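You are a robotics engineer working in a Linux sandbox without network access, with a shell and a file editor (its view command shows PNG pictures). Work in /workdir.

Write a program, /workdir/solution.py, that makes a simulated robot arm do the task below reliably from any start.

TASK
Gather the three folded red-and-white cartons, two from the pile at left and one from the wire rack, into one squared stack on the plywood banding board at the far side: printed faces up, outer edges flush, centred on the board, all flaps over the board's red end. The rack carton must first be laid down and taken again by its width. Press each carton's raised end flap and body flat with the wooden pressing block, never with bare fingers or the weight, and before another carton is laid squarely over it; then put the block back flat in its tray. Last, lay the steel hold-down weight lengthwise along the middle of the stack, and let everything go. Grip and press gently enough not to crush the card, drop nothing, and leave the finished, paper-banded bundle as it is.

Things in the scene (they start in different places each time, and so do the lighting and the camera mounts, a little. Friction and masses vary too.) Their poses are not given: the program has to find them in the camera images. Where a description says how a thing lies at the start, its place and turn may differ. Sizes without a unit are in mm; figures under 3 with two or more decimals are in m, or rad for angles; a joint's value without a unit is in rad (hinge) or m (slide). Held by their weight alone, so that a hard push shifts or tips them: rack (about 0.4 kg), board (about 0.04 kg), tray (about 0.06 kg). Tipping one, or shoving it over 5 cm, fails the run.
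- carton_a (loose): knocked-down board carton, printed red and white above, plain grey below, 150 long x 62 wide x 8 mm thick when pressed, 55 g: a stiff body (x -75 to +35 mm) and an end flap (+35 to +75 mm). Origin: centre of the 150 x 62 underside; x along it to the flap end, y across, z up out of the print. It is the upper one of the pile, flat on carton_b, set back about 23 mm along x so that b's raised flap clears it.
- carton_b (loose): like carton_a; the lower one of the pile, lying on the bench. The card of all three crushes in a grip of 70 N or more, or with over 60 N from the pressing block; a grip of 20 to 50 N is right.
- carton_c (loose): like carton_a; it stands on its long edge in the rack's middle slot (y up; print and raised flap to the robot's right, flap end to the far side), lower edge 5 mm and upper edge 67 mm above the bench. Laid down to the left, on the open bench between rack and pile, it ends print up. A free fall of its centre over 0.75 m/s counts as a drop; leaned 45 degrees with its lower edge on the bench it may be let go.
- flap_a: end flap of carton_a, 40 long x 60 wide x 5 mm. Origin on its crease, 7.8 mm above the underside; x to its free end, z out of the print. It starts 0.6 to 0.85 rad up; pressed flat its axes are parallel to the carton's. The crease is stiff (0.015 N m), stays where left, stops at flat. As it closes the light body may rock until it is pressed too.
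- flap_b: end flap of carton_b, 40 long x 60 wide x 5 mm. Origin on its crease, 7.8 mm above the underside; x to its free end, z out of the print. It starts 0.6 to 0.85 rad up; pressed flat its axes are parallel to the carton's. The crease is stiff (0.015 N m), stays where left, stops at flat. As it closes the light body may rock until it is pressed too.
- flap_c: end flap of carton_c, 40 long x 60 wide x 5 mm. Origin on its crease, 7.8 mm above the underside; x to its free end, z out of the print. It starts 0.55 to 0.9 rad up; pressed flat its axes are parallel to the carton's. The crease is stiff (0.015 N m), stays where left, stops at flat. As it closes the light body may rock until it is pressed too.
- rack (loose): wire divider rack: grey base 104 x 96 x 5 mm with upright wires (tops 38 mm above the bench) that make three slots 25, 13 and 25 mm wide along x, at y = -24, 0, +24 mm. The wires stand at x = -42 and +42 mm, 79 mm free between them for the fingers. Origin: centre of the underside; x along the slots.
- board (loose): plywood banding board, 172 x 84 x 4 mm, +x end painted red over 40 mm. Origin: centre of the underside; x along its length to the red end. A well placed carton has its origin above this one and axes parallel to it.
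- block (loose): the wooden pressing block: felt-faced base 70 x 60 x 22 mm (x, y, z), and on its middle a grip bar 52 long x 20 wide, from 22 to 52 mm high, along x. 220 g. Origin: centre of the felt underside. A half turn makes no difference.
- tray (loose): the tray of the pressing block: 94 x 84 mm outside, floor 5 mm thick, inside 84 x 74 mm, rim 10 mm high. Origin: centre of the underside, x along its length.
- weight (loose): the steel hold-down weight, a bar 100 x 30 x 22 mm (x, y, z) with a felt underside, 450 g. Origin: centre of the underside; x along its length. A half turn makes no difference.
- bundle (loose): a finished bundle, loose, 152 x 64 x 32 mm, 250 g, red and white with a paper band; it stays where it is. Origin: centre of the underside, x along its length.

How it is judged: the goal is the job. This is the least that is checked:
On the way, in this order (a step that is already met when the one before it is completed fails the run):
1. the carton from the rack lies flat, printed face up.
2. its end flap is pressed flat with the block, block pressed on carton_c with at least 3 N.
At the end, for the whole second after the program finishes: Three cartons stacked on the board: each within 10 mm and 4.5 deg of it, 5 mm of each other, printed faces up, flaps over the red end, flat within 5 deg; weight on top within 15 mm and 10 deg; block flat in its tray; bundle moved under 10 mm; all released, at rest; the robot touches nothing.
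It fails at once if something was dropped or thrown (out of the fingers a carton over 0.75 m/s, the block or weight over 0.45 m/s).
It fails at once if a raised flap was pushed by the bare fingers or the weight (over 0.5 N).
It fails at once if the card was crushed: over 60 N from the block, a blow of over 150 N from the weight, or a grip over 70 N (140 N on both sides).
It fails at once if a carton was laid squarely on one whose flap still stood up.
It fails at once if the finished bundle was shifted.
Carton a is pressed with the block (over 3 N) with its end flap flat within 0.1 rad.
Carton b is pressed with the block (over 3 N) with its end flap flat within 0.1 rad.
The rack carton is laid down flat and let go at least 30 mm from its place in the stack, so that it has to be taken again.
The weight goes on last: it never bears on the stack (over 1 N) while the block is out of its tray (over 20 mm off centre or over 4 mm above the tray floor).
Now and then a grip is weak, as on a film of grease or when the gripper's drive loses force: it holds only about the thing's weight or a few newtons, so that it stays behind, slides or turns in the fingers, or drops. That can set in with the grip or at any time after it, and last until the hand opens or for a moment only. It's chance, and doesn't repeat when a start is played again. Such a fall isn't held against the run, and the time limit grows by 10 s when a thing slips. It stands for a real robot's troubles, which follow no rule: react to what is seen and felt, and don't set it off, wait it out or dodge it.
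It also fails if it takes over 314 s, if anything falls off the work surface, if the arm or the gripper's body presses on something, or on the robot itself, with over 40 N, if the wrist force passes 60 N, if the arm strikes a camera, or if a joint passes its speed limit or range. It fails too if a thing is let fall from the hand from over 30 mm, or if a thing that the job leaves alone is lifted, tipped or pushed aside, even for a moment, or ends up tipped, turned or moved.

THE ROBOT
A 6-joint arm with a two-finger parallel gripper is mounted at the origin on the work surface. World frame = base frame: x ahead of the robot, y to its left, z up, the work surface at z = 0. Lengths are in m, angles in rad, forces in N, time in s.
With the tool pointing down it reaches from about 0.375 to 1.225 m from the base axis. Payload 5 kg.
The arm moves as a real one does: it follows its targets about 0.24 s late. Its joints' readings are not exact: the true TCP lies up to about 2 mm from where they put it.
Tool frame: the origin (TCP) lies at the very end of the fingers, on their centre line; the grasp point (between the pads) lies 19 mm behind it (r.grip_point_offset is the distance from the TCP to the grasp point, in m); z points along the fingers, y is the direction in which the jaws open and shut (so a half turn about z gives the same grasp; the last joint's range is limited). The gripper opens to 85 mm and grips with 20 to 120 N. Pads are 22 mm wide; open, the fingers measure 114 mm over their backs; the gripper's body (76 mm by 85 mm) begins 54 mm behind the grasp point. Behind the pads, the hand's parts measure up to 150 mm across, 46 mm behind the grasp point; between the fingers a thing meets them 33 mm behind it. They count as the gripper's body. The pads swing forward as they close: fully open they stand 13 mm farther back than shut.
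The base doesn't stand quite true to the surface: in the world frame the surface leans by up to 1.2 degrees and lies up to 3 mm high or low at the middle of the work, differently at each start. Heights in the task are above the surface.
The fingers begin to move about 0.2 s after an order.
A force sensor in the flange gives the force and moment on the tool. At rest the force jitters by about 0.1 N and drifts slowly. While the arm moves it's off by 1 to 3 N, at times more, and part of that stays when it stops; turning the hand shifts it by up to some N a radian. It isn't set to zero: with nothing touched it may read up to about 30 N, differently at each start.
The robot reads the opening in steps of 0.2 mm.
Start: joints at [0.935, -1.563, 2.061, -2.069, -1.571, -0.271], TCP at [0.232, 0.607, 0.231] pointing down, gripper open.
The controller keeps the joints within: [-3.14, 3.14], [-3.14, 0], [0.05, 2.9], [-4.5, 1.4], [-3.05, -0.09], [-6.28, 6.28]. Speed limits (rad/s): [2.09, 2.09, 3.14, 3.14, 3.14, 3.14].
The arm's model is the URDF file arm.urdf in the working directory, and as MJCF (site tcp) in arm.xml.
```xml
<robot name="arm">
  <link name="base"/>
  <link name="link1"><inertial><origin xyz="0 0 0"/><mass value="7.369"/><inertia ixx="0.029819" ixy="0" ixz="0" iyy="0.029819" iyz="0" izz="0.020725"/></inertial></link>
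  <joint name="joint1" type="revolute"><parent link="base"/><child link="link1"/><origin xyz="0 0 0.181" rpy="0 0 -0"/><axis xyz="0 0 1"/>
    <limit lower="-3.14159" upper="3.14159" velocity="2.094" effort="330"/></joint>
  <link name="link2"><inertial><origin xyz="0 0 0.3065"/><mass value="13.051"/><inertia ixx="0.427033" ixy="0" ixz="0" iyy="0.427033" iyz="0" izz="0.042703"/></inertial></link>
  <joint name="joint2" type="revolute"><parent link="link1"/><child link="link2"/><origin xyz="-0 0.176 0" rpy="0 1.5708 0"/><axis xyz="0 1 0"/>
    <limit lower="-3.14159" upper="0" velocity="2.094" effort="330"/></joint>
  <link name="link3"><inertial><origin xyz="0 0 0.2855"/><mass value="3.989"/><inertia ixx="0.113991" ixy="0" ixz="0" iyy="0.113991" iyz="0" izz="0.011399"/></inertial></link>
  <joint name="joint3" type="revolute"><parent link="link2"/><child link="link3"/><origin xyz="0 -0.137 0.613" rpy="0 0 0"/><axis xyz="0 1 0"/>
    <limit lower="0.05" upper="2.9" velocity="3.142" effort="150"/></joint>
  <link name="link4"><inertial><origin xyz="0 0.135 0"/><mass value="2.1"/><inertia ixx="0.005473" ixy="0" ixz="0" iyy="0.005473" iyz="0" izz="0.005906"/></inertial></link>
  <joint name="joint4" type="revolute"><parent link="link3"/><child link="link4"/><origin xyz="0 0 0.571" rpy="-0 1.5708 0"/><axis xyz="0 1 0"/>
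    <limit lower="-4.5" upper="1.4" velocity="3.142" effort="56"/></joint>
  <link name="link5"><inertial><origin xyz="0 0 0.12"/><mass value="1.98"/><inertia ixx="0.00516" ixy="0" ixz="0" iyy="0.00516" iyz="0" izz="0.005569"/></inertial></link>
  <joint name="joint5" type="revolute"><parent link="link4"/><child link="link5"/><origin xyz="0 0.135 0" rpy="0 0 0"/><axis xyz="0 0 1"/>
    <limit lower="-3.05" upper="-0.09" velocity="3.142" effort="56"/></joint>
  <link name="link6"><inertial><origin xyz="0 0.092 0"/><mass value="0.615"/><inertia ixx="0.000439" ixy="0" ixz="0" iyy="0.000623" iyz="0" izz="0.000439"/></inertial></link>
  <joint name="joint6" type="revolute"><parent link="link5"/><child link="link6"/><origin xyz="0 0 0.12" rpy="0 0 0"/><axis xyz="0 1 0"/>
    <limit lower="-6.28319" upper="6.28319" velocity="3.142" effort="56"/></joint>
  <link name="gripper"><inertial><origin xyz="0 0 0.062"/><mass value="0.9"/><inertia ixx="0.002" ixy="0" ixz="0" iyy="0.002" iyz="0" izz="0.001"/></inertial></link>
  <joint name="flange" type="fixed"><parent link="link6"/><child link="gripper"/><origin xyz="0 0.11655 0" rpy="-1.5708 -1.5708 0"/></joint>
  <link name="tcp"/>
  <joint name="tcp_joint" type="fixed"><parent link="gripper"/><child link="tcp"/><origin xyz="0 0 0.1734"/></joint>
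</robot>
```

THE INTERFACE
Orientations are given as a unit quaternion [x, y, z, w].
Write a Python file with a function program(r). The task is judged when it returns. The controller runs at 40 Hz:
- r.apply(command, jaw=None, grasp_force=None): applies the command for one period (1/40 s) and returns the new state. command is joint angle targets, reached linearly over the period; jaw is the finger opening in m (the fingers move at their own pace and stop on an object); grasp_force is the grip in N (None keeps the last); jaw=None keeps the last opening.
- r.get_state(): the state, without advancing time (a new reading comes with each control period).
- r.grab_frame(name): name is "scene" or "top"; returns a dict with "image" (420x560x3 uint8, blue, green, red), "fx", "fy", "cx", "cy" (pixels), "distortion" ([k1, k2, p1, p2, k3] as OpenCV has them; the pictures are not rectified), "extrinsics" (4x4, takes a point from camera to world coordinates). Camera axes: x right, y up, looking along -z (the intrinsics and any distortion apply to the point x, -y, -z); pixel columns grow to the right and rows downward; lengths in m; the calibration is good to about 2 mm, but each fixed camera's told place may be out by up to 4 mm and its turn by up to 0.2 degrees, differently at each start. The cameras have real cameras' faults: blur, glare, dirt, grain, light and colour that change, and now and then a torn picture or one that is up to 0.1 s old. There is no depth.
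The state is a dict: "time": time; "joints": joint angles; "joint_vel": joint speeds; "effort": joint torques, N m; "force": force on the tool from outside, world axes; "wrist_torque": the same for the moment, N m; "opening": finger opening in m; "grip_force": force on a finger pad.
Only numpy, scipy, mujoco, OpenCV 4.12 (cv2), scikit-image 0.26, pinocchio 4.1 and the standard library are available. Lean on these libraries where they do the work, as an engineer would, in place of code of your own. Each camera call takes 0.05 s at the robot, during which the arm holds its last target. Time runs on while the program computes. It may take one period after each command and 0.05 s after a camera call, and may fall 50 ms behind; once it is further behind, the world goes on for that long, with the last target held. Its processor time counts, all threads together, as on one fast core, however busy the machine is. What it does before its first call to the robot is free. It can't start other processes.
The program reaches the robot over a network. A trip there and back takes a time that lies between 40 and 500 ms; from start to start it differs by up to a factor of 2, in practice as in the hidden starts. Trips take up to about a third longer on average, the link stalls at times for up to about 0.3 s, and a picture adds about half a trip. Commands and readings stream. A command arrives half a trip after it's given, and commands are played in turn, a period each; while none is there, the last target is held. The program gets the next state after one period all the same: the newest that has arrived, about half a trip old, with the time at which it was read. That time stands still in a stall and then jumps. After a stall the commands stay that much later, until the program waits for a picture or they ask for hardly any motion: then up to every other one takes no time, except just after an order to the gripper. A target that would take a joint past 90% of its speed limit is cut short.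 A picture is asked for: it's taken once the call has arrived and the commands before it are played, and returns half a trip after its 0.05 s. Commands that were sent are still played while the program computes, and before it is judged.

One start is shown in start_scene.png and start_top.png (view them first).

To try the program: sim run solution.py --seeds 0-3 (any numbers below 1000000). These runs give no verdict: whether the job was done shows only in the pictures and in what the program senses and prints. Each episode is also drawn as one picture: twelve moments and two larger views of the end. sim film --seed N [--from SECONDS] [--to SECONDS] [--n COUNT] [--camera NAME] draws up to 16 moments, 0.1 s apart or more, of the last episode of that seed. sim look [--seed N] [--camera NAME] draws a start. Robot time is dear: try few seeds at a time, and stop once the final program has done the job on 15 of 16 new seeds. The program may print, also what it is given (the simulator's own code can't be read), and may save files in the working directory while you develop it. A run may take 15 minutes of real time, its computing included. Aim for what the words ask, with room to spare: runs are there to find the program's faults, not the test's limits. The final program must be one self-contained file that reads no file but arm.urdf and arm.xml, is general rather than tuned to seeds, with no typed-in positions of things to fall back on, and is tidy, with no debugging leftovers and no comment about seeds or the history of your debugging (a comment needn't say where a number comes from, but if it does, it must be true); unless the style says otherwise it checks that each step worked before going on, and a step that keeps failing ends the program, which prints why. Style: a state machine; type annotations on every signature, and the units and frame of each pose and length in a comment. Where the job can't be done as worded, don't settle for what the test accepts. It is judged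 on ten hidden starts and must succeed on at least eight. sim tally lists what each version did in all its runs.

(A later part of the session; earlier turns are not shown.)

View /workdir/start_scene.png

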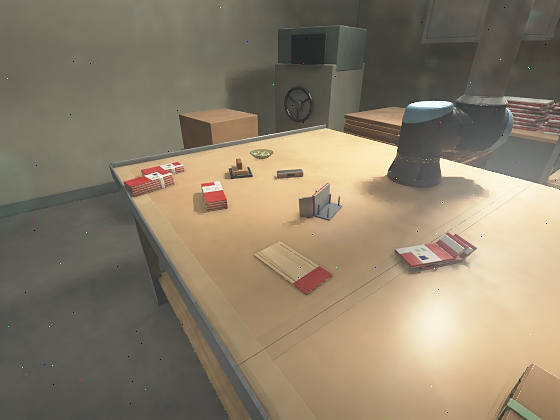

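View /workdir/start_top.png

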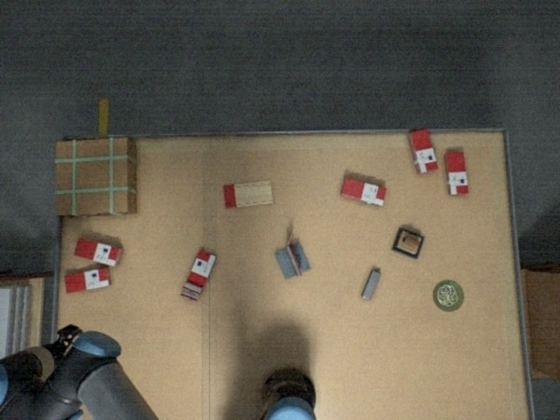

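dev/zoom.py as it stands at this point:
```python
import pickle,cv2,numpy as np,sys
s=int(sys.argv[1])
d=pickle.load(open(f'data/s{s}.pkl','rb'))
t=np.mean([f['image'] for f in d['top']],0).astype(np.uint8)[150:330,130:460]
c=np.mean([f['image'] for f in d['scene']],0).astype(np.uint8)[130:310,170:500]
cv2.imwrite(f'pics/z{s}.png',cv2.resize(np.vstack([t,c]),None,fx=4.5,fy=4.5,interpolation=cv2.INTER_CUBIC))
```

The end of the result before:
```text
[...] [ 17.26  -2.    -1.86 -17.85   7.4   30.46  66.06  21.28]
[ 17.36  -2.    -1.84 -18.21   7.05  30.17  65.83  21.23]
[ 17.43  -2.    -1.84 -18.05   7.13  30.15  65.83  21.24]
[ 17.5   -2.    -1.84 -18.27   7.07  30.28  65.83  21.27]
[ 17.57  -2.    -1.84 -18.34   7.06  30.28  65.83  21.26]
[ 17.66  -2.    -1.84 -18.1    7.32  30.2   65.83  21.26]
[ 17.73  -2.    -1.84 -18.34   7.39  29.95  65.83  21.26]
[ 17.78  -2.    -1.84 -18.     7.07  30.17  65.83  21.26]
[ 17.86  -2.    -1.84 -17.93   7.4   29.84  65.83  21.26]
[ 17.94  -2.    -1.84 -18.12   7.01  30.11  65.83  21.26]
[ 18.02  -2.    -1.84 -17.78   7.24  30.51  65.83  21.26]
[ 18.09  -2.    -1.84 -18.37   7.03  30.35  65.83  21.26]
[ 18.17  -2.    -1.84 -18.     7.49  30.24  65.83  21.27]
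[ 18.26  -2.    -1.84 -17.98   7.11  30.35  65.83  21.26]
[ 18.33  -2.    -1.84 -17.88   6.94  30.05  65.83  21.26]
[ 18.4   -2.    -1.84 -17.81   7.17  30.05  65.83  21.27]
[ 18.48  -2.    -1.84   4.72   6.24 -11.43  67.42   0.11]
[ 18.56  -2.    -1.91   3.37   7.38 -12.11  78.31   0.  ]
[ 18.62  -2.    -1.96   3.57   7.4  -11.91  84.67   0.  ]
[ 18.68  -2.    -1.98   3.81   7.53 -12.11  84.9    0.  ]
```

```bash
cd /workdir; cat > dev/faults.py <<'E'
import pickle,cv2,numpy as np
np.set_printoptions(precision=2,suppress=True,linewidth=200)
for s in range(24):
    d=pickle.load(open(f'data/s{s}.pkl','rb')); o=[]
    for c in ('top','scene'):
        I=np.array([f['image'] for f in d[c]],np.float32); M=np.median(I,0); g=lambda a:cv2.GaussianBlur(a.mean(2),(0,0),1)
        e=[np.abs(g(i*M.mean()/i.mean())-g(M)) for i in I]
        sh=[np.abs(cv2.phaseCorrelate(g(i),g(M))[0]).max() for i in I]
        o+= [np.array([(x>12).sum() for x in e]), round(max(sh),2), round(float(np.std(I[0]-I[1])/1.41),1), round(float(np.ptp(I.mean((1,2,3)))),1)]
    print(s,*o)
E
python dev/faults.py; python dev/zoom.py 22; python dev/zoom.py 11
```

View /workdir/pics/z22.png

View /workdir/pics/film_49_0.png

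```text
0 [0 0 0 0 0] 0.0 0.6 0.3 [65  0  0  0  0] 0.0 3.4 11.9
1 [0 0 0 0 0] 0.0 0.5 0.2 [ 3724 66798 58139 36520   280] 0.01 10.0 14.7
2 [0 0 0 0] 0.01 3.1 0.7 [0 0 0 0] 0.0 2.7 1.5
3 [0 0 0 0] 0.0 0.8 0.8 [0 0 0 0] 0.0 3.2 5.8
4 [0 0 0 0] 0.0 1.9 0.7 [   0 4159    0  251] 0.0 5.6 2.9
5 [0 0 0 0] 0.0 0.5 0.0 [7 0 0 0] 0.01 7.9 5.3
6 [0 0 0 0] 0.01 4.7 1.8 [0 0 0 0] 0.01 4.4 5.1
7 [0 0 0 0] 0.0 0.6 0.1 [0 0 0 0] 0.0 0.4 2.5
8 [   0 4388    0    0] 0.01 4.0 1.4 [0 0 0 0] 0.0 0.4 5.1
9 [4 2 0 0] 0.01 3.7 0.2 [0 0 0 0] 0.0 1.4 3.5
10 [0 0 0 0] 0.01 0.8 0.0 [0 0 0 0] 0.0 2.3 8.0
11 [  4557 135957 149002  12903] 0.04 13.8 4.0 [0 0 0 0] 0.0 0.3 0.0
12 [0 0 0 0] 0.0 0.8 0.6 [ 0  0  0 16] 0.0 1.1 12.8
13 [0 0 0 0] 0.01 2.0 0.6 [0 0 0 0] 0.0 1.5 2.0
14 [ 16505 124116  33242   6057] 0.0 15.1 2.4 [ 46066  60896 145212  55691] 0.01 13.7 12.0
15 [0 0 0 0] 0.01 0.7 0.8 [0 0 0 0] 0.0 2.0 1.1
16 [0 0 0 0] 0.01 1.9 1.0 [0 0 0 0] 0.0 1.3 4.8
17 [   0    0 2131    0] 0.0 2.1 0.6 [0 0 0 0] 0.0 1.3 3.0
18 [0 0 0 0] 0.0 0.7 0.7 [17242   392  3628     0] 0.0 6.3 15.5
19 [0 0 0 0] 0.0 0.7 1.3 [0 0 1 0] 0.0 2.0 0.3
20 [166406      0      0      0] 0.02 18.9 4.6 [0 0 0 0] 0.0 2.4 7.8
21 [0 0 0 0] 0.01 0.6 0.9 [0 0 0 0] 0.0 0.4 7.9
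22 [ 9490 79878     0     0] 0.01 11.8 2.7 [   0    0 2283    0] 0.01 0.5 10.4
23 [0 0 0 0] 0.0 0.6 0.5 [0 0 0 0] 0.0 1.1 1.7
```

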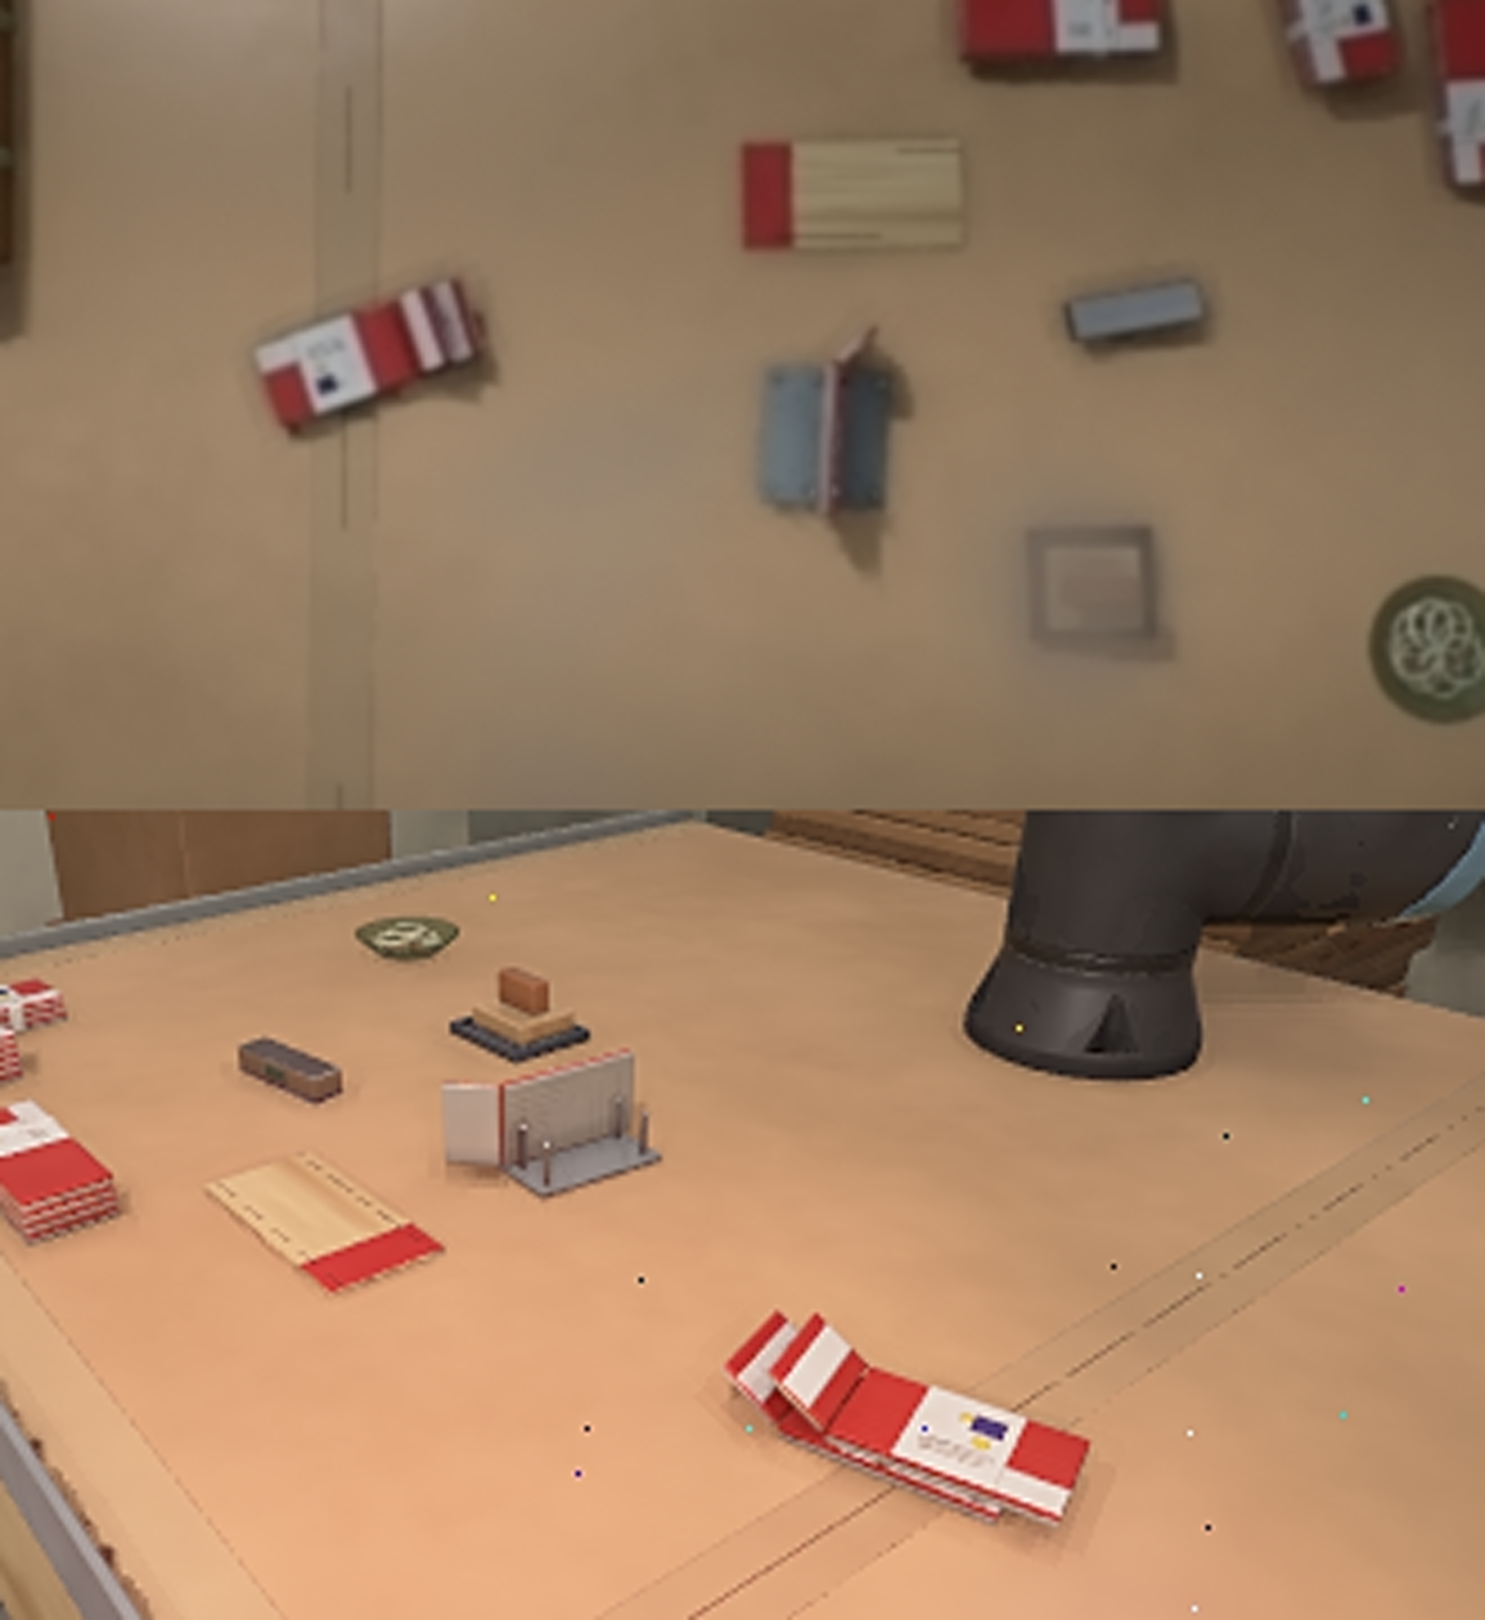

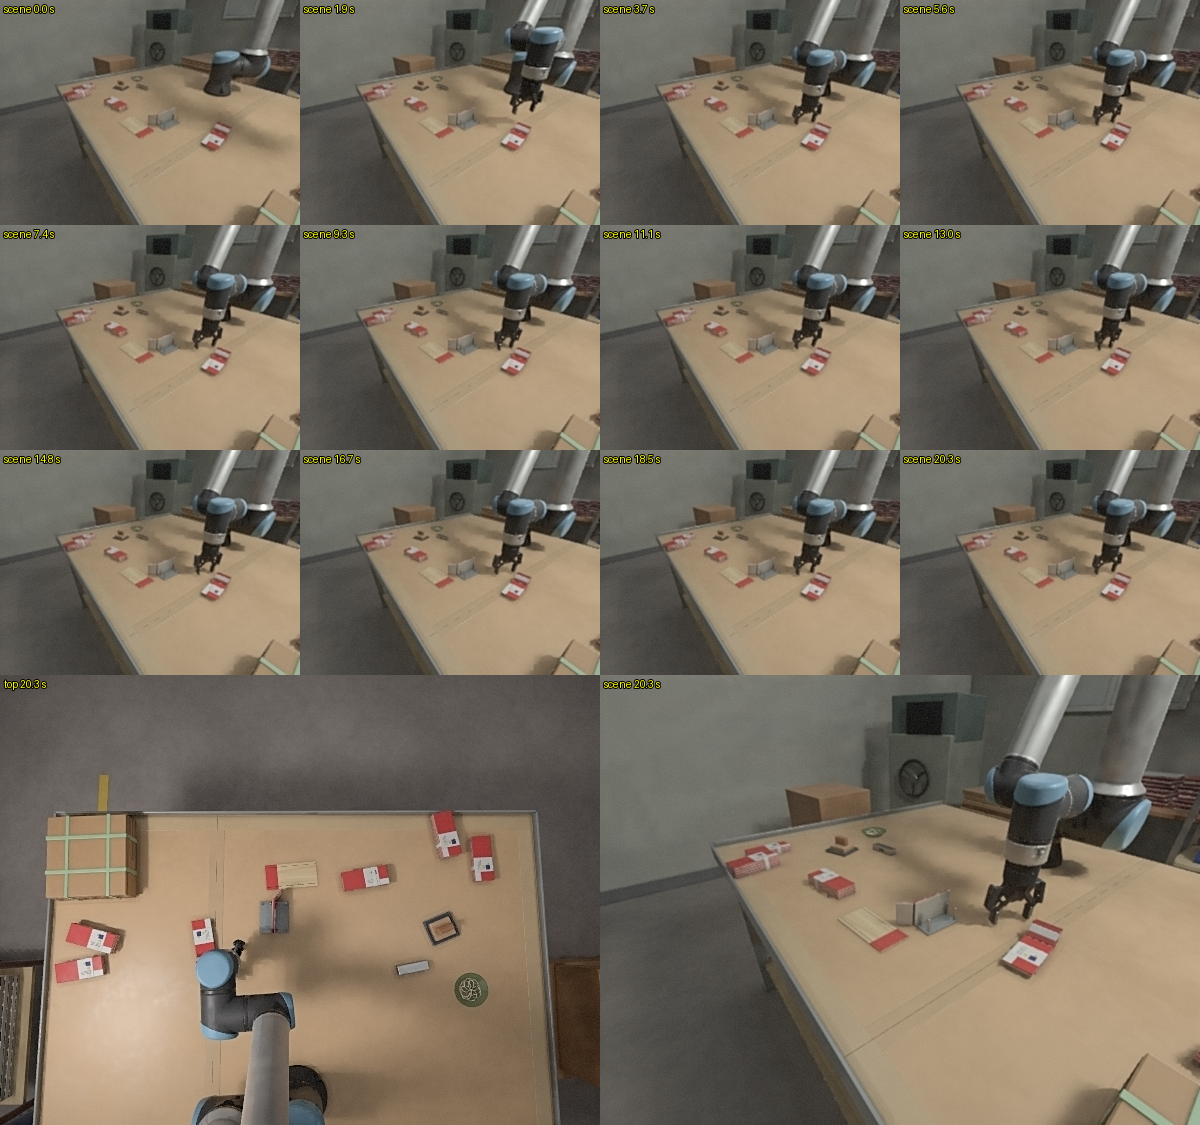

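```bash
cd /workdir; cat > dev/f2.py <<'E'
import pickle,cv2,numpy as np
o=[]
for s,c,i in ((11,'top',1),(14,'top',1),(20,'top',0),(8,'top',1),(17,'top',2),(14,'scene',2),(4,'scene',1),(22,'scene',2),(18,'scene',0)):
    d=pickle.load(open(f'data/s{s}.pkl','rb')); o.append(d[c][i]['image'])
cv2.imwrite('pics/f.png',np.vstack([np.hstack(o[i*3:i*3+3]) for i in range(3)]))
E
python dev/f2.py
```

View /workdir/pics/f.png

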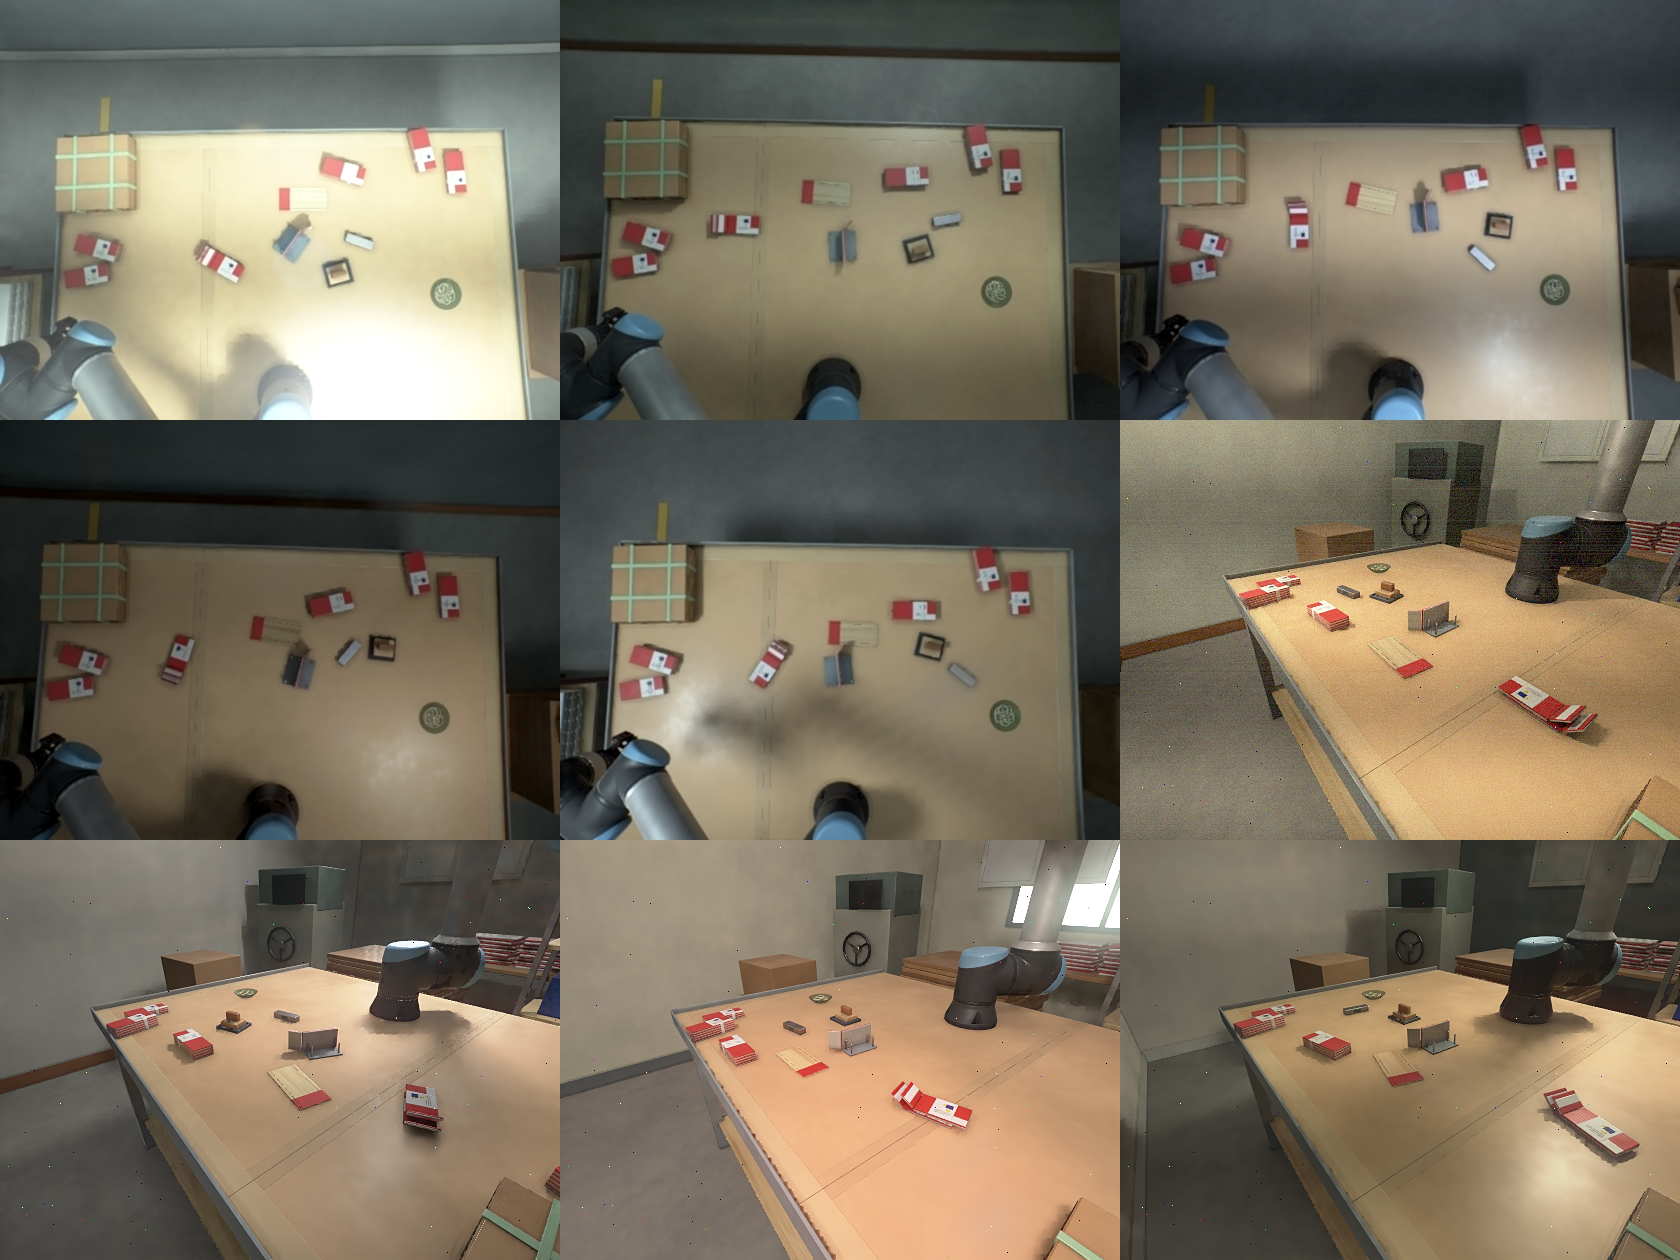

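```bash
cd /workdir; cat > dev/p0_head.py <<'E'
"""Gather three cartons into a pressed, squared stack on the banding board and weigh it down.

Units are m, rad, N and s throughout; image positions are in pixels. Frames:
  world  the robot's base frame.
  bench  the world frame, tilted and raised so that z = 0 is the work surface as the fingers
         feel it. Every pose and length is in this frame unless its comment says otherwise.
  own    a thing's frame as the task describes it (origin at the centre of its underside).
"""
from __future__ import annotations

from dataclasses import dataclass, field, replace
from enum import Enum, auto
from functools import lru_cache
from typing import Any, Callable, Iterable, Sequence

import cv2
import mujoco
import numpy as np
from scipy.optimize import least_squares
from scipy.spatial.transform import Rotation
from skimage.graph import route_through_array
from skimage.measure import approximate_polygon

Array = np.ndarray
MM = 1e-3
cv2.setNumThreads(1)


class StepFailed(Exception):
    """A step did not have its effect; the state machine looks again and repeats it."""


class GiveUp(Exception):
    """The job cannot be finished."""


def wrap(angle: float, period: float = 2 * np.pi) -> float:
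    """The equivalent angle nearest to zero."""
    return (angle + period / 2) % period - period / 2


def turn(yaw: float) -> Array:
    """2 x 2 rotation about the vertical."""
    return np.array([[np.cos(yaw), -np.sin(yaw)], [np.sin(yaw), np.cos(yaw)]])

E
cat > dev/p1_things.py <<'E'

# ------------------------------------------------------------------------------------ things

# Length, width and height (m, own frame) of the box that holds each kind of thing.
SIZE = {
    "carton": (0.150, 0.062, 0.008), "board": (0.172, 0.084, 0.004),
    "rack": (0.104, 0.096, 0.038), "tray": (0.094, 0.084, 0.010),
    "block": (0.070, 0.060, 0.052), "weight": (0.100, 0.030, 0.022),
    "bundle": (0.152, 0.064, 0.032), "fingertips": (0.022, 0.015, 0.020),
}
CARTON_WIDTH, CARTON_THICK = SIZE["carton"][1:]
CREASE = np.array([0.035, 0.0, 0.0078])  # m, carton's own frame
FLAP_LENGTH = 0.040                      # m
FLAP_RAISED = 0.73                       # rad, the middle of the range a flap starts in
PILE_SETBACK = 0.023                     # m, of the upper carton along its own x
RACK_FLOOR = TRAY_FLOOR = 0.005          # m above the bench
BAR_WIDTH = 0.020                        # m, the block's grip bar

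# Rough colours (blue, green, red) under a light in which the bench looks like BENCH_COLOUR.
BENCH_COLOUR = np.array([112.0, 148.0, 178.0])
COLOURS = {
    "red": (52, 48, 165), "white": (195, 190, 190), "blue": (95, 55, 60), "edge": (95, 100, 150),
    "grey": (135, 140, 150), "ply": (115, 160, 180), "rack": (120, 115, 108),
    "black": (42, 42, 45), "wood": (100, 140, 170), "bar": (60, 85, 135), "steel": (140, 132, 132),
    "dull": (75, 78, 88),
}

Face = tuple[Array, str]  # corners (4 x 3, m, anticlockwise from outside) and colour name
Solid = list[Face]        # faces that do not hide one another
Span = tuple[float, float]


@dataclass(eq=False)
class Thing:
    """A thing and its pose: origin in m, yaw-pitch-roll in rad, both in the bench frame."""
    kind: str
    x: float
    y: float
    z: float = 0.0
    yaw: float = 0.0
    pitch: float = 0.0
    roll: float = 0.0
    flap: float = 0.0  # rad above flat

    @property
    def xy(self) -> Array:
        return np.array([self.x, self.y])

    def to_bench(self, points: Array) -> Array:
        """Points (... x 3, m) from the own frame to the bench frame."""
        axes = Rotation.from_euler("ZYX", [self.yaw, self.pitch, self.roll]).as_matrix()
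        return np.asarray(points) @ axes.T + [self.x, self.y, self.z]

    def corners(self) -> Array:
        """All corners (n x 3, m, bench frame)."""
        return self.to_bench(mesh(self.kind, self.flap)[0].reshape(-1, 3))

    def offset_from(self, other: Thing) -> Array:
        """This origin (x, y in m) along and across the other thing."""
        return (self.xy - other.xy) @ turn(other.yaw)

    def take_pose(self, other: Thing) -> None:
        vars(self).update(vars(other))


def patch(x: Span, y: Span, z: float, colour: str) -> Face:
    """An upward rectangle; lengths in mm, own frame."""
    return np.array([[x[0], y[0], z], [x[1], y[0], z], [x[1], y[1], z], [x[0], y[1], z]]) * MM, colour


def box(x: Span, y: Span, z: Span, side: str, top: str | Solid, under: str = "") -> Solid:
    """A box whose top is one colour or a set of patches; lengths in mm, own frame."""
    low, high = patch(x, y, z[0], "")[0], patch(x, y, z[1], "")[0]
    walls = [(np.array([low[i - 1], low[i], high[i], high[i - 1]]), side) for i in range(4)]
    lid = [(high, top)] if isinstance(top, str) else top
    return walls + lid + [(low[::-1], under or side)]


def printed(start: float, end: float, half: float, z: float) -> Solid:
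    """The red and white print that runs from x = start to end; lengths in mm, own frame."""
    return [patch((start, start + 30), (-half, 11), z, "red"),
            patch((start, start + 30), (11, half), z, "white"),
            patch((start + 30, start + 78), (-half, half), z, "white"),
            patch((start + 78, end), (-half, half), z, "red")]


def solids(kind: str, flap: float) -> list[Solid]:
    """What a thing looks like, from the bottom up; lengths in mm, own frame."""
    if kind == "carton":
        bands = [patch(x, (-30, 30), 0, colour)
                 for x, colour in (((0, 12), "red"), ((12, 31), "white"), ((31, 40), "red"))]
        hinge = Rotation.from_euler("y", -flap).as_matrix()
        return [box((-75, 35), (-31, 31), (0, 8), "edge", printed(-75, 35, 31, 8), "grey"),
                [patch((-37, -24), (-19, -5), 8, "blue")],
                [(quad @ hinge.T + CREASE, colour)
                 for quad, colour in box((0, 40), (-30, 30), (-5, 0), "edge", bands, "grey")]]
    if kind == "bundle":
        return [box((-76, 76), (-32, 32), (0, 32), "edge", printed(-76, 76, 32, 32))]
    if kind == "board":
        paint = [patch((-86, 46), (-42, 42), 4, "ply"), patch((46, 86), (-42, 42), 4, "red")]
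        return [box((-86, 86), (-42, 42), (0, 4), "ply", paint)]
    if kind == "rack":
        return [box((-52, 52), (-48, 48), (0, 5), "dull", "rack")]
    if kind == "tray":
        return [box((-47, 47), (-42, 42), (0, 10), "black", "black")]
    if kind == "block":
        return [box((-35, 35), (-30, 30), (4, 22), "wood", "wood"),
                box((-26, 26), (-10, 10), (22, 52), "bar", "bar")]
    if kind == "weight":
        return [box((-50, 50), (-15, 15), (0, 22), "dull", "steel")]
    return [box((-11, 11), (-7.5, 7.5), (0, 40), "black", "black")]


@lru_cache(maxsize=64)
def mesh(kind: str, flap: float) -> tuple[Array, Array, Array]:
    """A thing's faces as arrays: corners (n x 4 x 3, m, own frame), solid numbers, colours."""
    faces = [(quad, number, COLOURS[colour])
             for number, solid in enumerate(solids(kind, flap)) for quad, colour in solid]
    quads, numbers, colours = zip(*faces)
    return np.array(quads), np.array(numbers), np.array(colours, float)


def carton_in(rack: Thing) -> Thing:
    """A carton standing with its body in the rack's middle slot."""
    x, y, z = rack.to_bench([FLAP_LENGTH / 2, CARTON_THICK / 2, RACK_FLOOR + CARTON_WIDTH / 2])
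    return Thing("carton", x, y, z, rack.yaw, roll=np.pi / 2, flap=FLAP_RAISED)


def carton_under(upper: Thing) -> Thing:
    """The lower carton of the pile."""
    x, y, _ = upper.to_bench([PILE_SETBACK, 0, 0])
    return Thing("carton", x, y, 0.0, upper.yaw, flap=FLAP_RAISED)

E
cat > dev/p2_vision.py <<'E'

# ------------------------------------------------------------------------------------ vision

LENS_BLUR = {"top": 0.9, "scene": 0.5}  # pixels
# The change of each pose parameter (m or rad) over which slopes are taken.
NUDGE = {"x": 0.3 * MM, "y": 0.3 * MM, "z": 0.3 * MM,
         "yaw": 0.006, "pitch": 0.006, "roll": 0.01, "flap": 0.02}
PLANAR = ("x", "y", "yaw")


@dataclass
class View:
    """A camera and its newest picture."""
    name: str
    image: Array       # blue, green, red, float
    focal: Array       # pixels
    centre: Array      # pixels
    distortion: Array
    axes: Array        # camera to bench frame
    place: Array       # m, bench frame

    def project(self, points: Array) -> Array:
        """Pixels (... x 2) of points (... x 3, m, bench frame)."""
        local = (points - self.place) @ self.axes
        flat = local[..., :2] * [1, -1] / -local[..., 2:]
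        r2 = (flat ** 2).sum(-1, keepdims=True)
        k1, k2, _, _, k3 = self.distortion
        return flat * (1 + r2 * (k1 + r2 * (k2 + r2 * k3))) * self.focal + self.centre

    def corrected(self, change: Array) -> View:
        """The same view moved by change[:3] (m) and turned by change[3:] (rotation vector)."""
        return replace(self, place=self.place + change[:3],
                       axes=Rotation.from_rotvec(change[3:]).as_matrix() @ self.axes)


def render(view: View, things: Sequence[Thing], pixels: Array, blur: float) -> tuple[Array, Array]:
    """The share each face has in each pixel (faces x pixels), and the faces' rough colours.

    The things come in drawing order, the hindmost first; blur is in pixels."""
    meshes = [mesh(thing.kind, thing.flap) for thing in things]
    quads = view.project(np.concatenate([t.to_bench(m[0]) for t, m in zip(things, meshes)]))
    layers = np.concatenate([m[1] + 10 * i for i, m in enumerate(meshes)])
    sides = np.roll(quads, -1, axis=1) - quads
    inward = np.stack([sides[..., 1], -sides[..., 0]], -1)
    facing = np.flatnonzero((inward * (quads.mean(1, keepdims=True) - quads)).sum((1, 2)) > 0)
    inward = inward[facing] / (np.linalg.norm(sides[facing], axis=-1, keepdims=True) * 1.2 * blur + 1e-9)
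    lines = np.concatenate([inward, -(inward * quads[facing]).sum(-1, keepdims=True)], -1)
    inside = np.tanh(lines.reshape(-1, 3).astype(np.float32) @ pixels).reshape(len(facing), 4, -1)
    cover = np.maximum(inside[:, 0] + inside[:, 2], 0) * np.maximum(inside[:, 1] + inside[:, 3], 0) / 4
    shares = np.zeros((len(quads), pixels.shape[1]), np.float32)
    clear = np.ones(pixels.shape[1], np.float32)
    for layer in np.unique(layers[facing])[::-1]:
        own = layers[facing] == layer
        shares[facing[own]] = cover[own] * clear
        clear *= np.maximum(1 - cover[own].sum(0), 0)
    return shares, np.concatenate([m[2] for m in meshes])


def drawing_order(view: View, things: Iterable[Thing]) -> list[Thing]:
    """Lower things before higher ones, and at one height farther things before nearer ones."""
    return sorted(things, key=lambda t: t.z - 0.01 * np.linalg.norm(t.xy - view.place[:2]))


def pixel_list(mask: Array, most: int) -> Array:
    """Column, row and 1 (3 x n) of up to `most` evenly spread pixels of a mask."""
    rows, columns = np.nonzero(mask)
    keep = np.linspace(0, len(rows) - 1, min(most, len(rows))).astype(int)
    return np.array([columns[keep], rows[keep], np.ones(len(keep))], np.float32)


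class Window:
    """The pixels around some things in one view, compared with a drawing of the scene."""

    def __init__(self, view: View, subjects: Sequence[Thing], others: Iterable[Thing], smooth: float) -> None:
        """`smooth` (pixels) blurs the picture, so that a fit finds its way from farther off."""
        self.view, self.blur = view, float(np.hypot(LENS_BLUR[view.name], smooth))
        mask = np.zeros(view.image.shape[:2], np.uint8)
        for thing in subjects:
            hull = cv2.convexHull(view.project(thing.corners()).round().astype(np.int32))
            cv2.fillConvexPoly(mask, hull, 1)
            cv2.polylines(mask, [hull], True, 1, int(5 + 3 * smooth))
        self.pixels = pixel_list(mask, 900 if smooth > 1 else 2500)
        self.usable = self.pixels.shape[1] > 50
        if not self.usable:
            return
        columns, rows = self.pixels[:2].astype(int)
        low = np.maximum([columns.min() - 12, rows.min() - 12], 0)
        high = np.array([columns.max() + 12, rows.max() + 12])
        around = cv2.GaussianBlur(view.image[low[1]:high[1], low[0]:high[0]], (0, 0), smooth)
        self.seen = around[rows - low[1], columns - low[0]]
        self.bench = np.median(around[::2, ::2][mask[low[1]:high[1], low[0]:high[0]][::2, ::2] == 0], axis=0)
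        self.level = float(self.bench.mean())
        near = [t for t in others if t not in subjects and self.overlaps(t)]
        self.things = drawing_order(view, [*subjects, *near])
        self.ramp = np.vstack([self.pixels[2], (columns - columns.mean()) / 40, (rows - rows.mean()) / 40])
        self.weights = np.ones(len(rows))
        self.shadow = np.zeros_like(self.seen)

    def overlaps(self, thing: Thing) -> bool:
        corners = self.view.project(thing.corners())
        return bool(np.all(corners.max(0) > self.pixels[:2].min(1)) and np.all(corners.min(0) < self.pixels[:2].max(1)))

    def basis(self) -> tuple[Array, Array]:
        """Shares of the faces and of an unevenly lit bench in the pixels, and expected colours."""
        shares, colours = render(self.view, self.things, self.pixels, self.blur)
        return (np.vstack([shares, self.ramp * (1 - shares.sum(0))]),
                np.vstack([colours * self.bench / BENCH_COLOUR, self.bench, np.zeros((2, 3))]))

    def compare(self) -> None:
        """Solve for the faces' colours, discounting shadows on the bench and stray pixels."""
        self.shares, expected = self.basis()
        lit = self.shares[-3, :, None] * self.bench
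        for _ in range(2):
            self.weighted = self.shares * self.weights
            self.gram = self.weighted @ self.shares.T + 1.5 * np.eye(len(expected))
            self.colours = np.linalg.solve(self.gram, self.weighted @ (self.seen + self.shadow) + 1.5 * expected)
            error = self.seen - self.shares.T @ self.colours
            depth = -(error * lit).sum(1) / ((lit ** 2).sum(1) + 0.15 * self.bench @ self.bench)
            self.shadow = np.clip(depth - 0.03, 0, 0.45)[:, None] * lit
            self.error = error + self.shadow
            size = np.linalg.norm(self.error, axis=1)
            self.noise = max(float(np.median(size)), 0.04 * self.level)
            self.weights = 1 / (1 + (size / (3 * self.noise)) ** 2)
        self.expected = expected

    def normal_equations(self, free: Sequence[tuple[Thing, str]]) -> tuple[Array, Array]:
        """Gauss-Newton terms for the free pose parameters, in units of their NUDGE."""
        self.compare()
        slopes = []
        for thing, name in free:
            value = getattr(thing, name)
            setattr(thing, name, value + NUDGE[name])
            slopes.append((self.basis()[0] - self.shares).T @ self.colours)
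            setattr(thing, name, value)
        slopes = np.array(slopes)
        rest = slopes - self.shares.T @ np.linalg.solve(self.gram, self.weighted @ slopes)
        weighted = (slopes * self.weights[:, None]).reshape(len(free), -1) / self.noise ** 2
        return weighted @ rest.reshape(len(free), -1).T, weighted @ self.error.ravel()

    def likeness(self) -> float:
        """Correlation of the picture with the drawing in its rough colours, from -1 to 1."""
        shares, expected = self.basis()
        pair = [features(colours) for colours in (self.seen, shares.T @ expected)]
        seen, drawn = (f - f.mean(0) for f in pair)
        return float((seen * drawn).sum() / (np.linalg.norm(seen) * np.linalg.norm(drawn) + 1e-9))


def features(colours: Array) -> Array:
    """Two hues and a muted brightness, so that shadows and gloss count for little."""
    blue, green, red = np.moveaxis(np.log(np.maximum(colours, 0) + 12), -1, 0)
    return np.stack([red - blue, red - green, 0.5 * green], -1).astype(np.float32)


def fit(views: Sequence[View], free: dict[Thing, Sequence[str]], others: Iterable[Thing],
        smoothing: Sequence[float] = (2.0, 0.6)) -> float:
    """Adjust the named pose parameters until drawing and pictures agree; returns the likeness."""
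    params = [(thing, name) for thing, names in free.items() for name in names]
    windows: list[Window] = []
    for smooth in smoothing:
        windows = [w for w in (Window(view, list(free), others, smooth) for view in views) if w.usable]
        for _ in range(7 if windows and params else 0):
            matrix, vector = (sum(terms) for terms in zip(*(w.normal_equations(params) for w in windows)))
            step = np.linalg.solve(matrix + 0.02 * np.eye(len(params)), vector)
            step *= min(1.3, 15 / (np.abs(step).max() + 1e-9))
            for (thing, name), change in zip(params, step):
                setattr(thing, name, getattr(thing, name) + change * NUDGE[name])
            if np.abs(step).max() < 0.5 * smooth:
                break
    return float(np.mean([w.likeness() for w in windows])) if windows else -1.0


CELL = 0.004                              # m, of the bench map
MAP_LOW = np.array([0.20, -0.75])         # m, the map's corner; it covers the arm's work space
MAP_SHAPE = (200, 375)                    # cells along x and y
MAP_XY = MAP_LOW + CELL * np.moveaxis(np.indices(MAP_SHAPE), 0, -1)  # m, centre of each cell


def search(top: View, group: Callable[[Thing], list[Thing]], model: Thing, near: Array,
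           radius: float, count: int) -> list[tuple[float, Thing]]:
    """The best matches (score, pose) of a model within `radius` (m) of `near` (m, bench frame).

    `group` gives the things that are seen together with the model, itself included."""
    height = model.z + min(SIZE[model.kind][2], 0.010 if model.kind != "bundle" else 1.0)
    half = np.array(SIZE[model.kind][:2]).max() / 2 + 0.03
    span = int(half / CELL)
    within = np.linalg.norm(MAP_XY - near, axis=-1) < radius
    if not within.any():
        return []
    cells = np.argwhere(within)
    low, high = cells.min(0), cells.max(0) + 1
    grid = MAP_LOW + CELL * np.moveaxis(np.mgrid[low[0] - span:high[0] + span, low[1] - span:high[1] + span], 0, -1)
    pixels = top.project(np.dstack([grid, np.full(grid.shape[:2], height)])).astype(np.float32)
    picture = features(cv2.remap(top.image, pixels, None, cv2.INTER_LINEAR, borderMode=cv2.BORDER_REPLICATE))

    # A template is drawn by a distant camera that looks straight down, one pixel to a cell.
    above = View("top", picture, np.full(2, 50 / CELL), np.full(2, span), np.zeros(5),
                 np.array([[0.0, -1, 0], [1, 0, 0], [0, 0, 1]]), np.array([0, 0, 50.0]))
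    side = 2 * span + 1
    things = drawing_order(above, group(replace(model, x=0.0, y=0.0, yaw=0.0)))
    shares, colours = render(above, things, pixel_list(np.ones((side, side)), side * side), 0.9)
    drawn = features((shares.T @ colours + np.outer(1 - shares.sum(0), BENCH_COLOUR)).reshape(side, side, 3))
    outline = cv2.dilate((shares.sum(0) > 0.5).reshape(side, side).astype(np.float32), np.ones((7, 7)))
    squares = (picture ** 2).sum(-1)
    best = np.full(high - low, -1.0, np.float32)
    best_yaw = np.zeros(best.shape)
    for degrees in range(0, 180 if model.kind in ("tray", "block", "weight") else 360, 10):
        spin = cv2.getRotationMatrix2D((span, span), degrees, 1.0)
        mask = cv2.warpAffine(outline, spin, (side, side))
        template = cv2.warpAffine(drawn, spin, (side, side), borderMode=cv2.BORDER_REPLICATE)
        template -= np.average(template.reshape(-1, 3), 0, mask.ravel())
        inner = np.s_[span:-span, span:-span]
        sums = cv2.filter2D(picture, -1, mask)[inner]
        spread = cv2.filter2D(squares, -1, mask)[inner] - (sums ** 2).sum(-1) / mask.sum()
        score = cv2.matchTemplate(picture, template * mask[..., None], cv2.TM_CCORR) / np.sqrt(
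            (np.maximum(spread, 0) + 0.002 * mask.sum()) * (template ** 2 * mask[..., None]).sum())
        best_yaw[score > best] = np.radians(degrees)
        best = np.maximum(best, score)
    best[~within[low[0]:high[0], low[1]:high[1]]] = -1
    matches = []
    for _ in range(count):
        row, column = np.unravel_index(best.argmax(), best.shape)
        x, y = MAP_XY[low[0] + row, low[1] + column]
        matches.append((float(best[row, column]), replace(model, x=x, y=y, yaw=wrap(best_yaw[row, column]))))
        cv2.circle(best, (int(column), int(row)), int(0.05 / CELL), -1.0, -1)
    return matches

E
cat > dev/build.sh <<'E'
cd /workdir; cat dev/p[0-9]_*.py > solution.py
E
sh dev/build.sh
cat > dev/util.py <<'E'
import sys; sys.path.insert(0,'/workdir')
import os; os.environ['OPENBLAS_NUM_THREADS']='1'
from solution import *
import pickle,time
np.set_printoptions(precision=2,suppress=True,linewidth=200)
def load(s):
    d=pickle.load(open(f'/workdir/data/s{s}.pkl','rb')); V=[]
    for c in ('top','scene'):
        f=d[c][0]; im=np.median([g['image'] for g in d[c][:3]],0).astype(np.float32); E=f['extrinsics']
        V.append(View(c,im,np.array([f['fx'],f['fy']]),np.array([f['cx'],f['cy']]),f['distortion'],E[:3,:3],E[:3,3]))
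    return V
def crop(v,things,size=45,k=5,lines=True):
    c=v.project(things[0].corners()).mean(0).round().astype(int)-size
    im=cv2.getRectSubPix(np.clip(v.image,0,255).astype(np.uint8),(2*size+1,2*size+1),tuple(map(float,c+size)))
    im=cv2.resize(im,None,fx=k,fy=k,interpolation=cv2.INTER_CUBIC)
    for t in things if lines else []:
        for q in v.project(t.to_bench(mesh(t.kind,t.flap)[0])):
            if cv2.contourArea(q.astype(np.float32),True)<0:
                cv2.polylines(im,[(((q-c+.5)*k-.5)*16).astype(np.int32)],True,(0,255,0),1,cv2.LINE_AA,4)
    return im
E
cat > dev/t1.py <<'E'
from util import *
G={'rack':lambda t:[t,carton_in(t)],'tray':lambda t:[t,replace(t,kind='block',z=.005)],'carton':lambda t:[t,carton_under(t)]}
for s in range(24):
    V=load(s); t0=time.time(); o=f'{s:2d} '
    for m in (Thing('rack',0,0),Thing('tray',0,0),Thing('carton',0,0,.008,flap=.73),Thing('board',0,0),Thing('weight',0,0),Thing('bundle',0,0)):
        M=search(V[0],G.get(m.kind,lambda t:[t]),m,np.array([.6,0]),.6,2)
        o+=f'| {m.kind} {M[0][0]:.2f} {M[1][0]:.2f} {M[0][1].x:.2f} {M[0][1].y:.2f} {np.degrees(M[0][1].yaw):4.0f} '
    print(o,round(time.time()-t0,1))
E
cd dev; python t1.py
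```

```text
 0 | rack 0.87 0.47 0.49 -0.13  -30 | tray 0.76 0.38 0.49 -0.46   80 | carton 0.89 0.73 0.44 0.37   70 | board 0.96 0.95 0.59 0.04  110 | weight 0.82 0.78 0.59 -0.35   70 | bundle 0.96 0.93 0.76 -0.19  110  7.9
 1 | rack 0.75 0.43 0.57 0.07 -180 | tray 0.76 0.39 0.53 -0.48  110 | carton 0.82 0.74 0.49 0.31 -170 | board 0.83 0.82 0.74 -0.13 -130 | weight 0.77 0.76 0.57 0.11    0 | bundle 0.96 0.94 0.70 -0.23  100  8.2
 2 | rack 0.75 0.46 0.44 -0.00  -30 | tray 0.54 0.39 0.50 -0.46  100 | carton 0.85 0.73 0.53 0.45 -140 | board 0.97 0.96 0.70 0.01  100 | weight 0.80 0.79 0.44 -0.03  150 | bundle 0.96 0.93 0.74 -0.24   90  7.7
 3 | rack 0.72 0.46 0.45 -0.12  -10 | tray 0.66 0.42 0.50 -0.30  100 | carton 0.91 0.69 0.47 0.27 -170 | board 0.97 0.96 0.71 0.06   80 | weight 0.80 0.80 0.50 -0.44   10 | bundle 0.94 0.93 0.68 -0.26   90  6.7
 4 | rack 0.80 0.45 0.45 0.03  160 | tray 0.57 0.42 0.56 -0.29  110 | carton 0.92 0.70 0.49 0.36   30 | board 0.97 0.96 0.63 0.12   80 | weight 0.79 0.70 0.44 0.00  150 | bundle 0.96 0.93 0.74 -0.23   90  6.8
 5 | rack 0.71 0.47 0.46 -0.03  -30 | tray 0.77 0.42 0.56 -0.29  110 | carton 0.85 0.73 0.48 0.43  170 | board 0.97 0.96 0.64 0.03   70 | weight 0.76 0.75 0.47 -0.01  150 | bundle 0.96 0.93 0.76 -0.19  100  7.0
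 6 | rack 0.87 0.45 0.48 -0.11  -10 | tray 0.56 0.40 0.59 -0.35  110 | carton 0.93 0.72 0.39 0.39  -10 | board 0.98 0.97 0.62 0.01  -90 | weight 0.81 0.80 0.48 -0.13  170 | bundle 0.95 0.93 0.74 -0.25  100  7.5
 7 | rack 0.79 0.46 0.55 -0.04 -170 | tray 0.61 0.41 0.35 -0.31  110 | carton 0.87 0.72 0.49 0.42  -80 | board 0.96 0.96 0.71 0.05   70 | weight 0.82 0.80 0.50 -0.45   40 | bundle 0.94 0.93 0.73 -0.21   90  8.9
 8 | rack 0.72 0.45 0.48 -0.09  -10 | tray 0.48 0.42 0.57 -0.38   80 | carton 0.93 0.71 0.52 0.33  160 | board 0.98 0.96 0.64 0.13 -100 | weight 0.79 0.70 0.47 -0.11  170 | bundle 0.93 0.92 0.72 -0.19  100  8.0
 9 | rack 0.77 0.48 0.55 -0.03  -10 | tray 0.70 0.42 0.50 -0.48   90 | carton 0.87 0.73 0.43 0.43  170 | board 0.96 0.96 0.64 0.19  -70 | weight 0.81 0.79 0.56 -0.01  170 | bundle 0.97 0.94 0.74 -0.22  100  7.5
10 | rack 0.81 0.46 0.48 -0.05   10 | tray 0.69 0.39 0.47 -0.28   90 | carton 0.88 0.72 0.55 0.35  100 | board 0.97 0.97 0.62 0.16  -70 | weight 0.82 0.78 0.58 -0.37   80 | bundle 0.94 0.94 0.84 -0.50   10  8.1
11 | rack 0.77 0.37 0.50 -0.03  -40 | tray 0.73 0.40 0.40 -0.19  100 | carton 0.90 0.71 0.43 0.22   60 | board 0.96 0.95 0.66 0.06  -90 | weight 0.74 0.71 0.49 -0.05  140 | bundle 0.94 0.91 0.76 -0.21   70  7.7
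12 | rack 0.76 0.46 0.50 0.01  -10 | tray 0.52 0.40 0.60 -0.28  110 | carton 0.92 0.68 0.43 0.45 -100 | board 0.97 0.97 0.64 0.25  -80 | weight 0.76 0.75 0.49 -0.02    0 | bundle 0.94 0.89 0.76 -0.25  100  8.1
13 | rack 0.72 0.45 0.44 -0.07  -10 | tray 0.73 0.35 0.44 -0.27  100 | carton 0.85 0.73 0.50 0.26   90 | board 0.95 0.95 0.70 0.17  -90 | weight 0.81 0.76 0.58 -0.37   90 | bundle 0.95 0.93 0.71 -0.22   80  8.4
14 | rack 0.82 0.43 0.48 -0.02 -180 | tray 0.69 0.40 0.47 -0.29  110 | carton 0.88 0.68 0.54 0.35   90 | board 0.96 0.96 0.67 0.18  -90 | weight 0.81 0.70 0.48 -0.05    0 | bundle 0.88 0.88 0.84 -0.50   10  8.7
15 | rack 0.81 0.39 0.56 0.06   10 | tray 0.64 0.41 0.36 -0.23   90 | carton 0.94 0.64 0.51 0.42  -80 | board 0.96 0.96 0.65 0.23  -70 | weight 0.79 0.76 0.56 0.04   10 | bundle 0.79 0.77 0.75 -0.21  100  8.6
16 | rack 0.73 0.40 0.59 -0.09  -10 | tray 0.59 0.40 0.44 -0.25   90 | carton 0.93 0.70 0.41 0.24  120 | board 0.97 0.96 0.64 0.23  -90 | weight 0.77 0.73 0.58 -0.11  170 | bundle 0.94 0.90 0.73 -0.21   80  9.4
17 | rack 0.81 0.49 0.47 0.02 -170 | tray 0.71 0.41 0.56 -0.30   80 | carton 0.89 0.73 0.48 0.27  -30 | board 0.97 0.97 0.60 0.11  -90 | weight 0.81 0.79 0.47 0.05   10 | bundle 0.96 0.94 0.68 -0.23   90  9.4
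18 | rack 0.85 0.48 0.44 -0.03    0 | tray 0.62 0.42 0.39 -0.26   90 | carton 0.90 0.69 0.47 0.42 -110 | board 0.97 0.96 0.66 0.13 -110 | weight 0.85 0.80 0.49 -0.44  170 | bundle 0.94 0.93 0.73 -0.21  100  8.7
19 | rack 0.76 0.38 0.52 -0.02    0 | tray 0.60 0.40 0.42 -0.18  110 | carton 0.93 0.69 0.52 0.40  -40 | board 0.97 0.96 0.66 -0.01  -90 | weight 0.75 0.73 0.52 -0.05    0 | bundle 0.94 0.90 0.78 -0.28   70  9.2
20 | rack 0.77 0.40 0.59 -0.11   10 | tray 0.70 0.40 0.56 -0.37   80 | carton 0.91 0.70 0.56 0.33    0 | board 0.97 0.97 0.66 0.08   80 | weight 0.78 0.64 0.59 -0.14    0 | bundle 0.94 0.92 0.72 -0.25  100  8.7
21 | rack 0.72 0.49 0.56 -0.05  -10 | tray 0.53 0.39 0.47 -0.35  100 | carton 0.91 0.69 0.46 0.23   30 | board 0.95 0.93 0.75 0.22 -110 | weight 0.82 0.81 0.42 -0.17   90 | bundle 0.94 0.93 0.70 -0.24   90  8.1
22 | rack 0.74 0.48 0.49 -0.11  -10 | tray 0.42 0.38 0.57 0.23   20 | carton 0.92 0.70 0.56 0.25  -70 | board 0.97 0.97 0.68 0.01  -90 | weight 0.81 0.79 0.59 -0.35  100 | bundle 0.94 0.93 0.84 -0.51   10  7.7
23 | rack 0.76 0.46 0.54 -0.03  -30 | tray 0.50 0.41 0.37 -0.24   80 | carton 0.94 0.69 0.62 0.28 -180 | board 0.97 0.97 0.70 0.01  100 | weight 0.79 0.77 0.56 -0.00  150 | bundle 0.86 0.73 0.84 -0.51   10  8.1
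```

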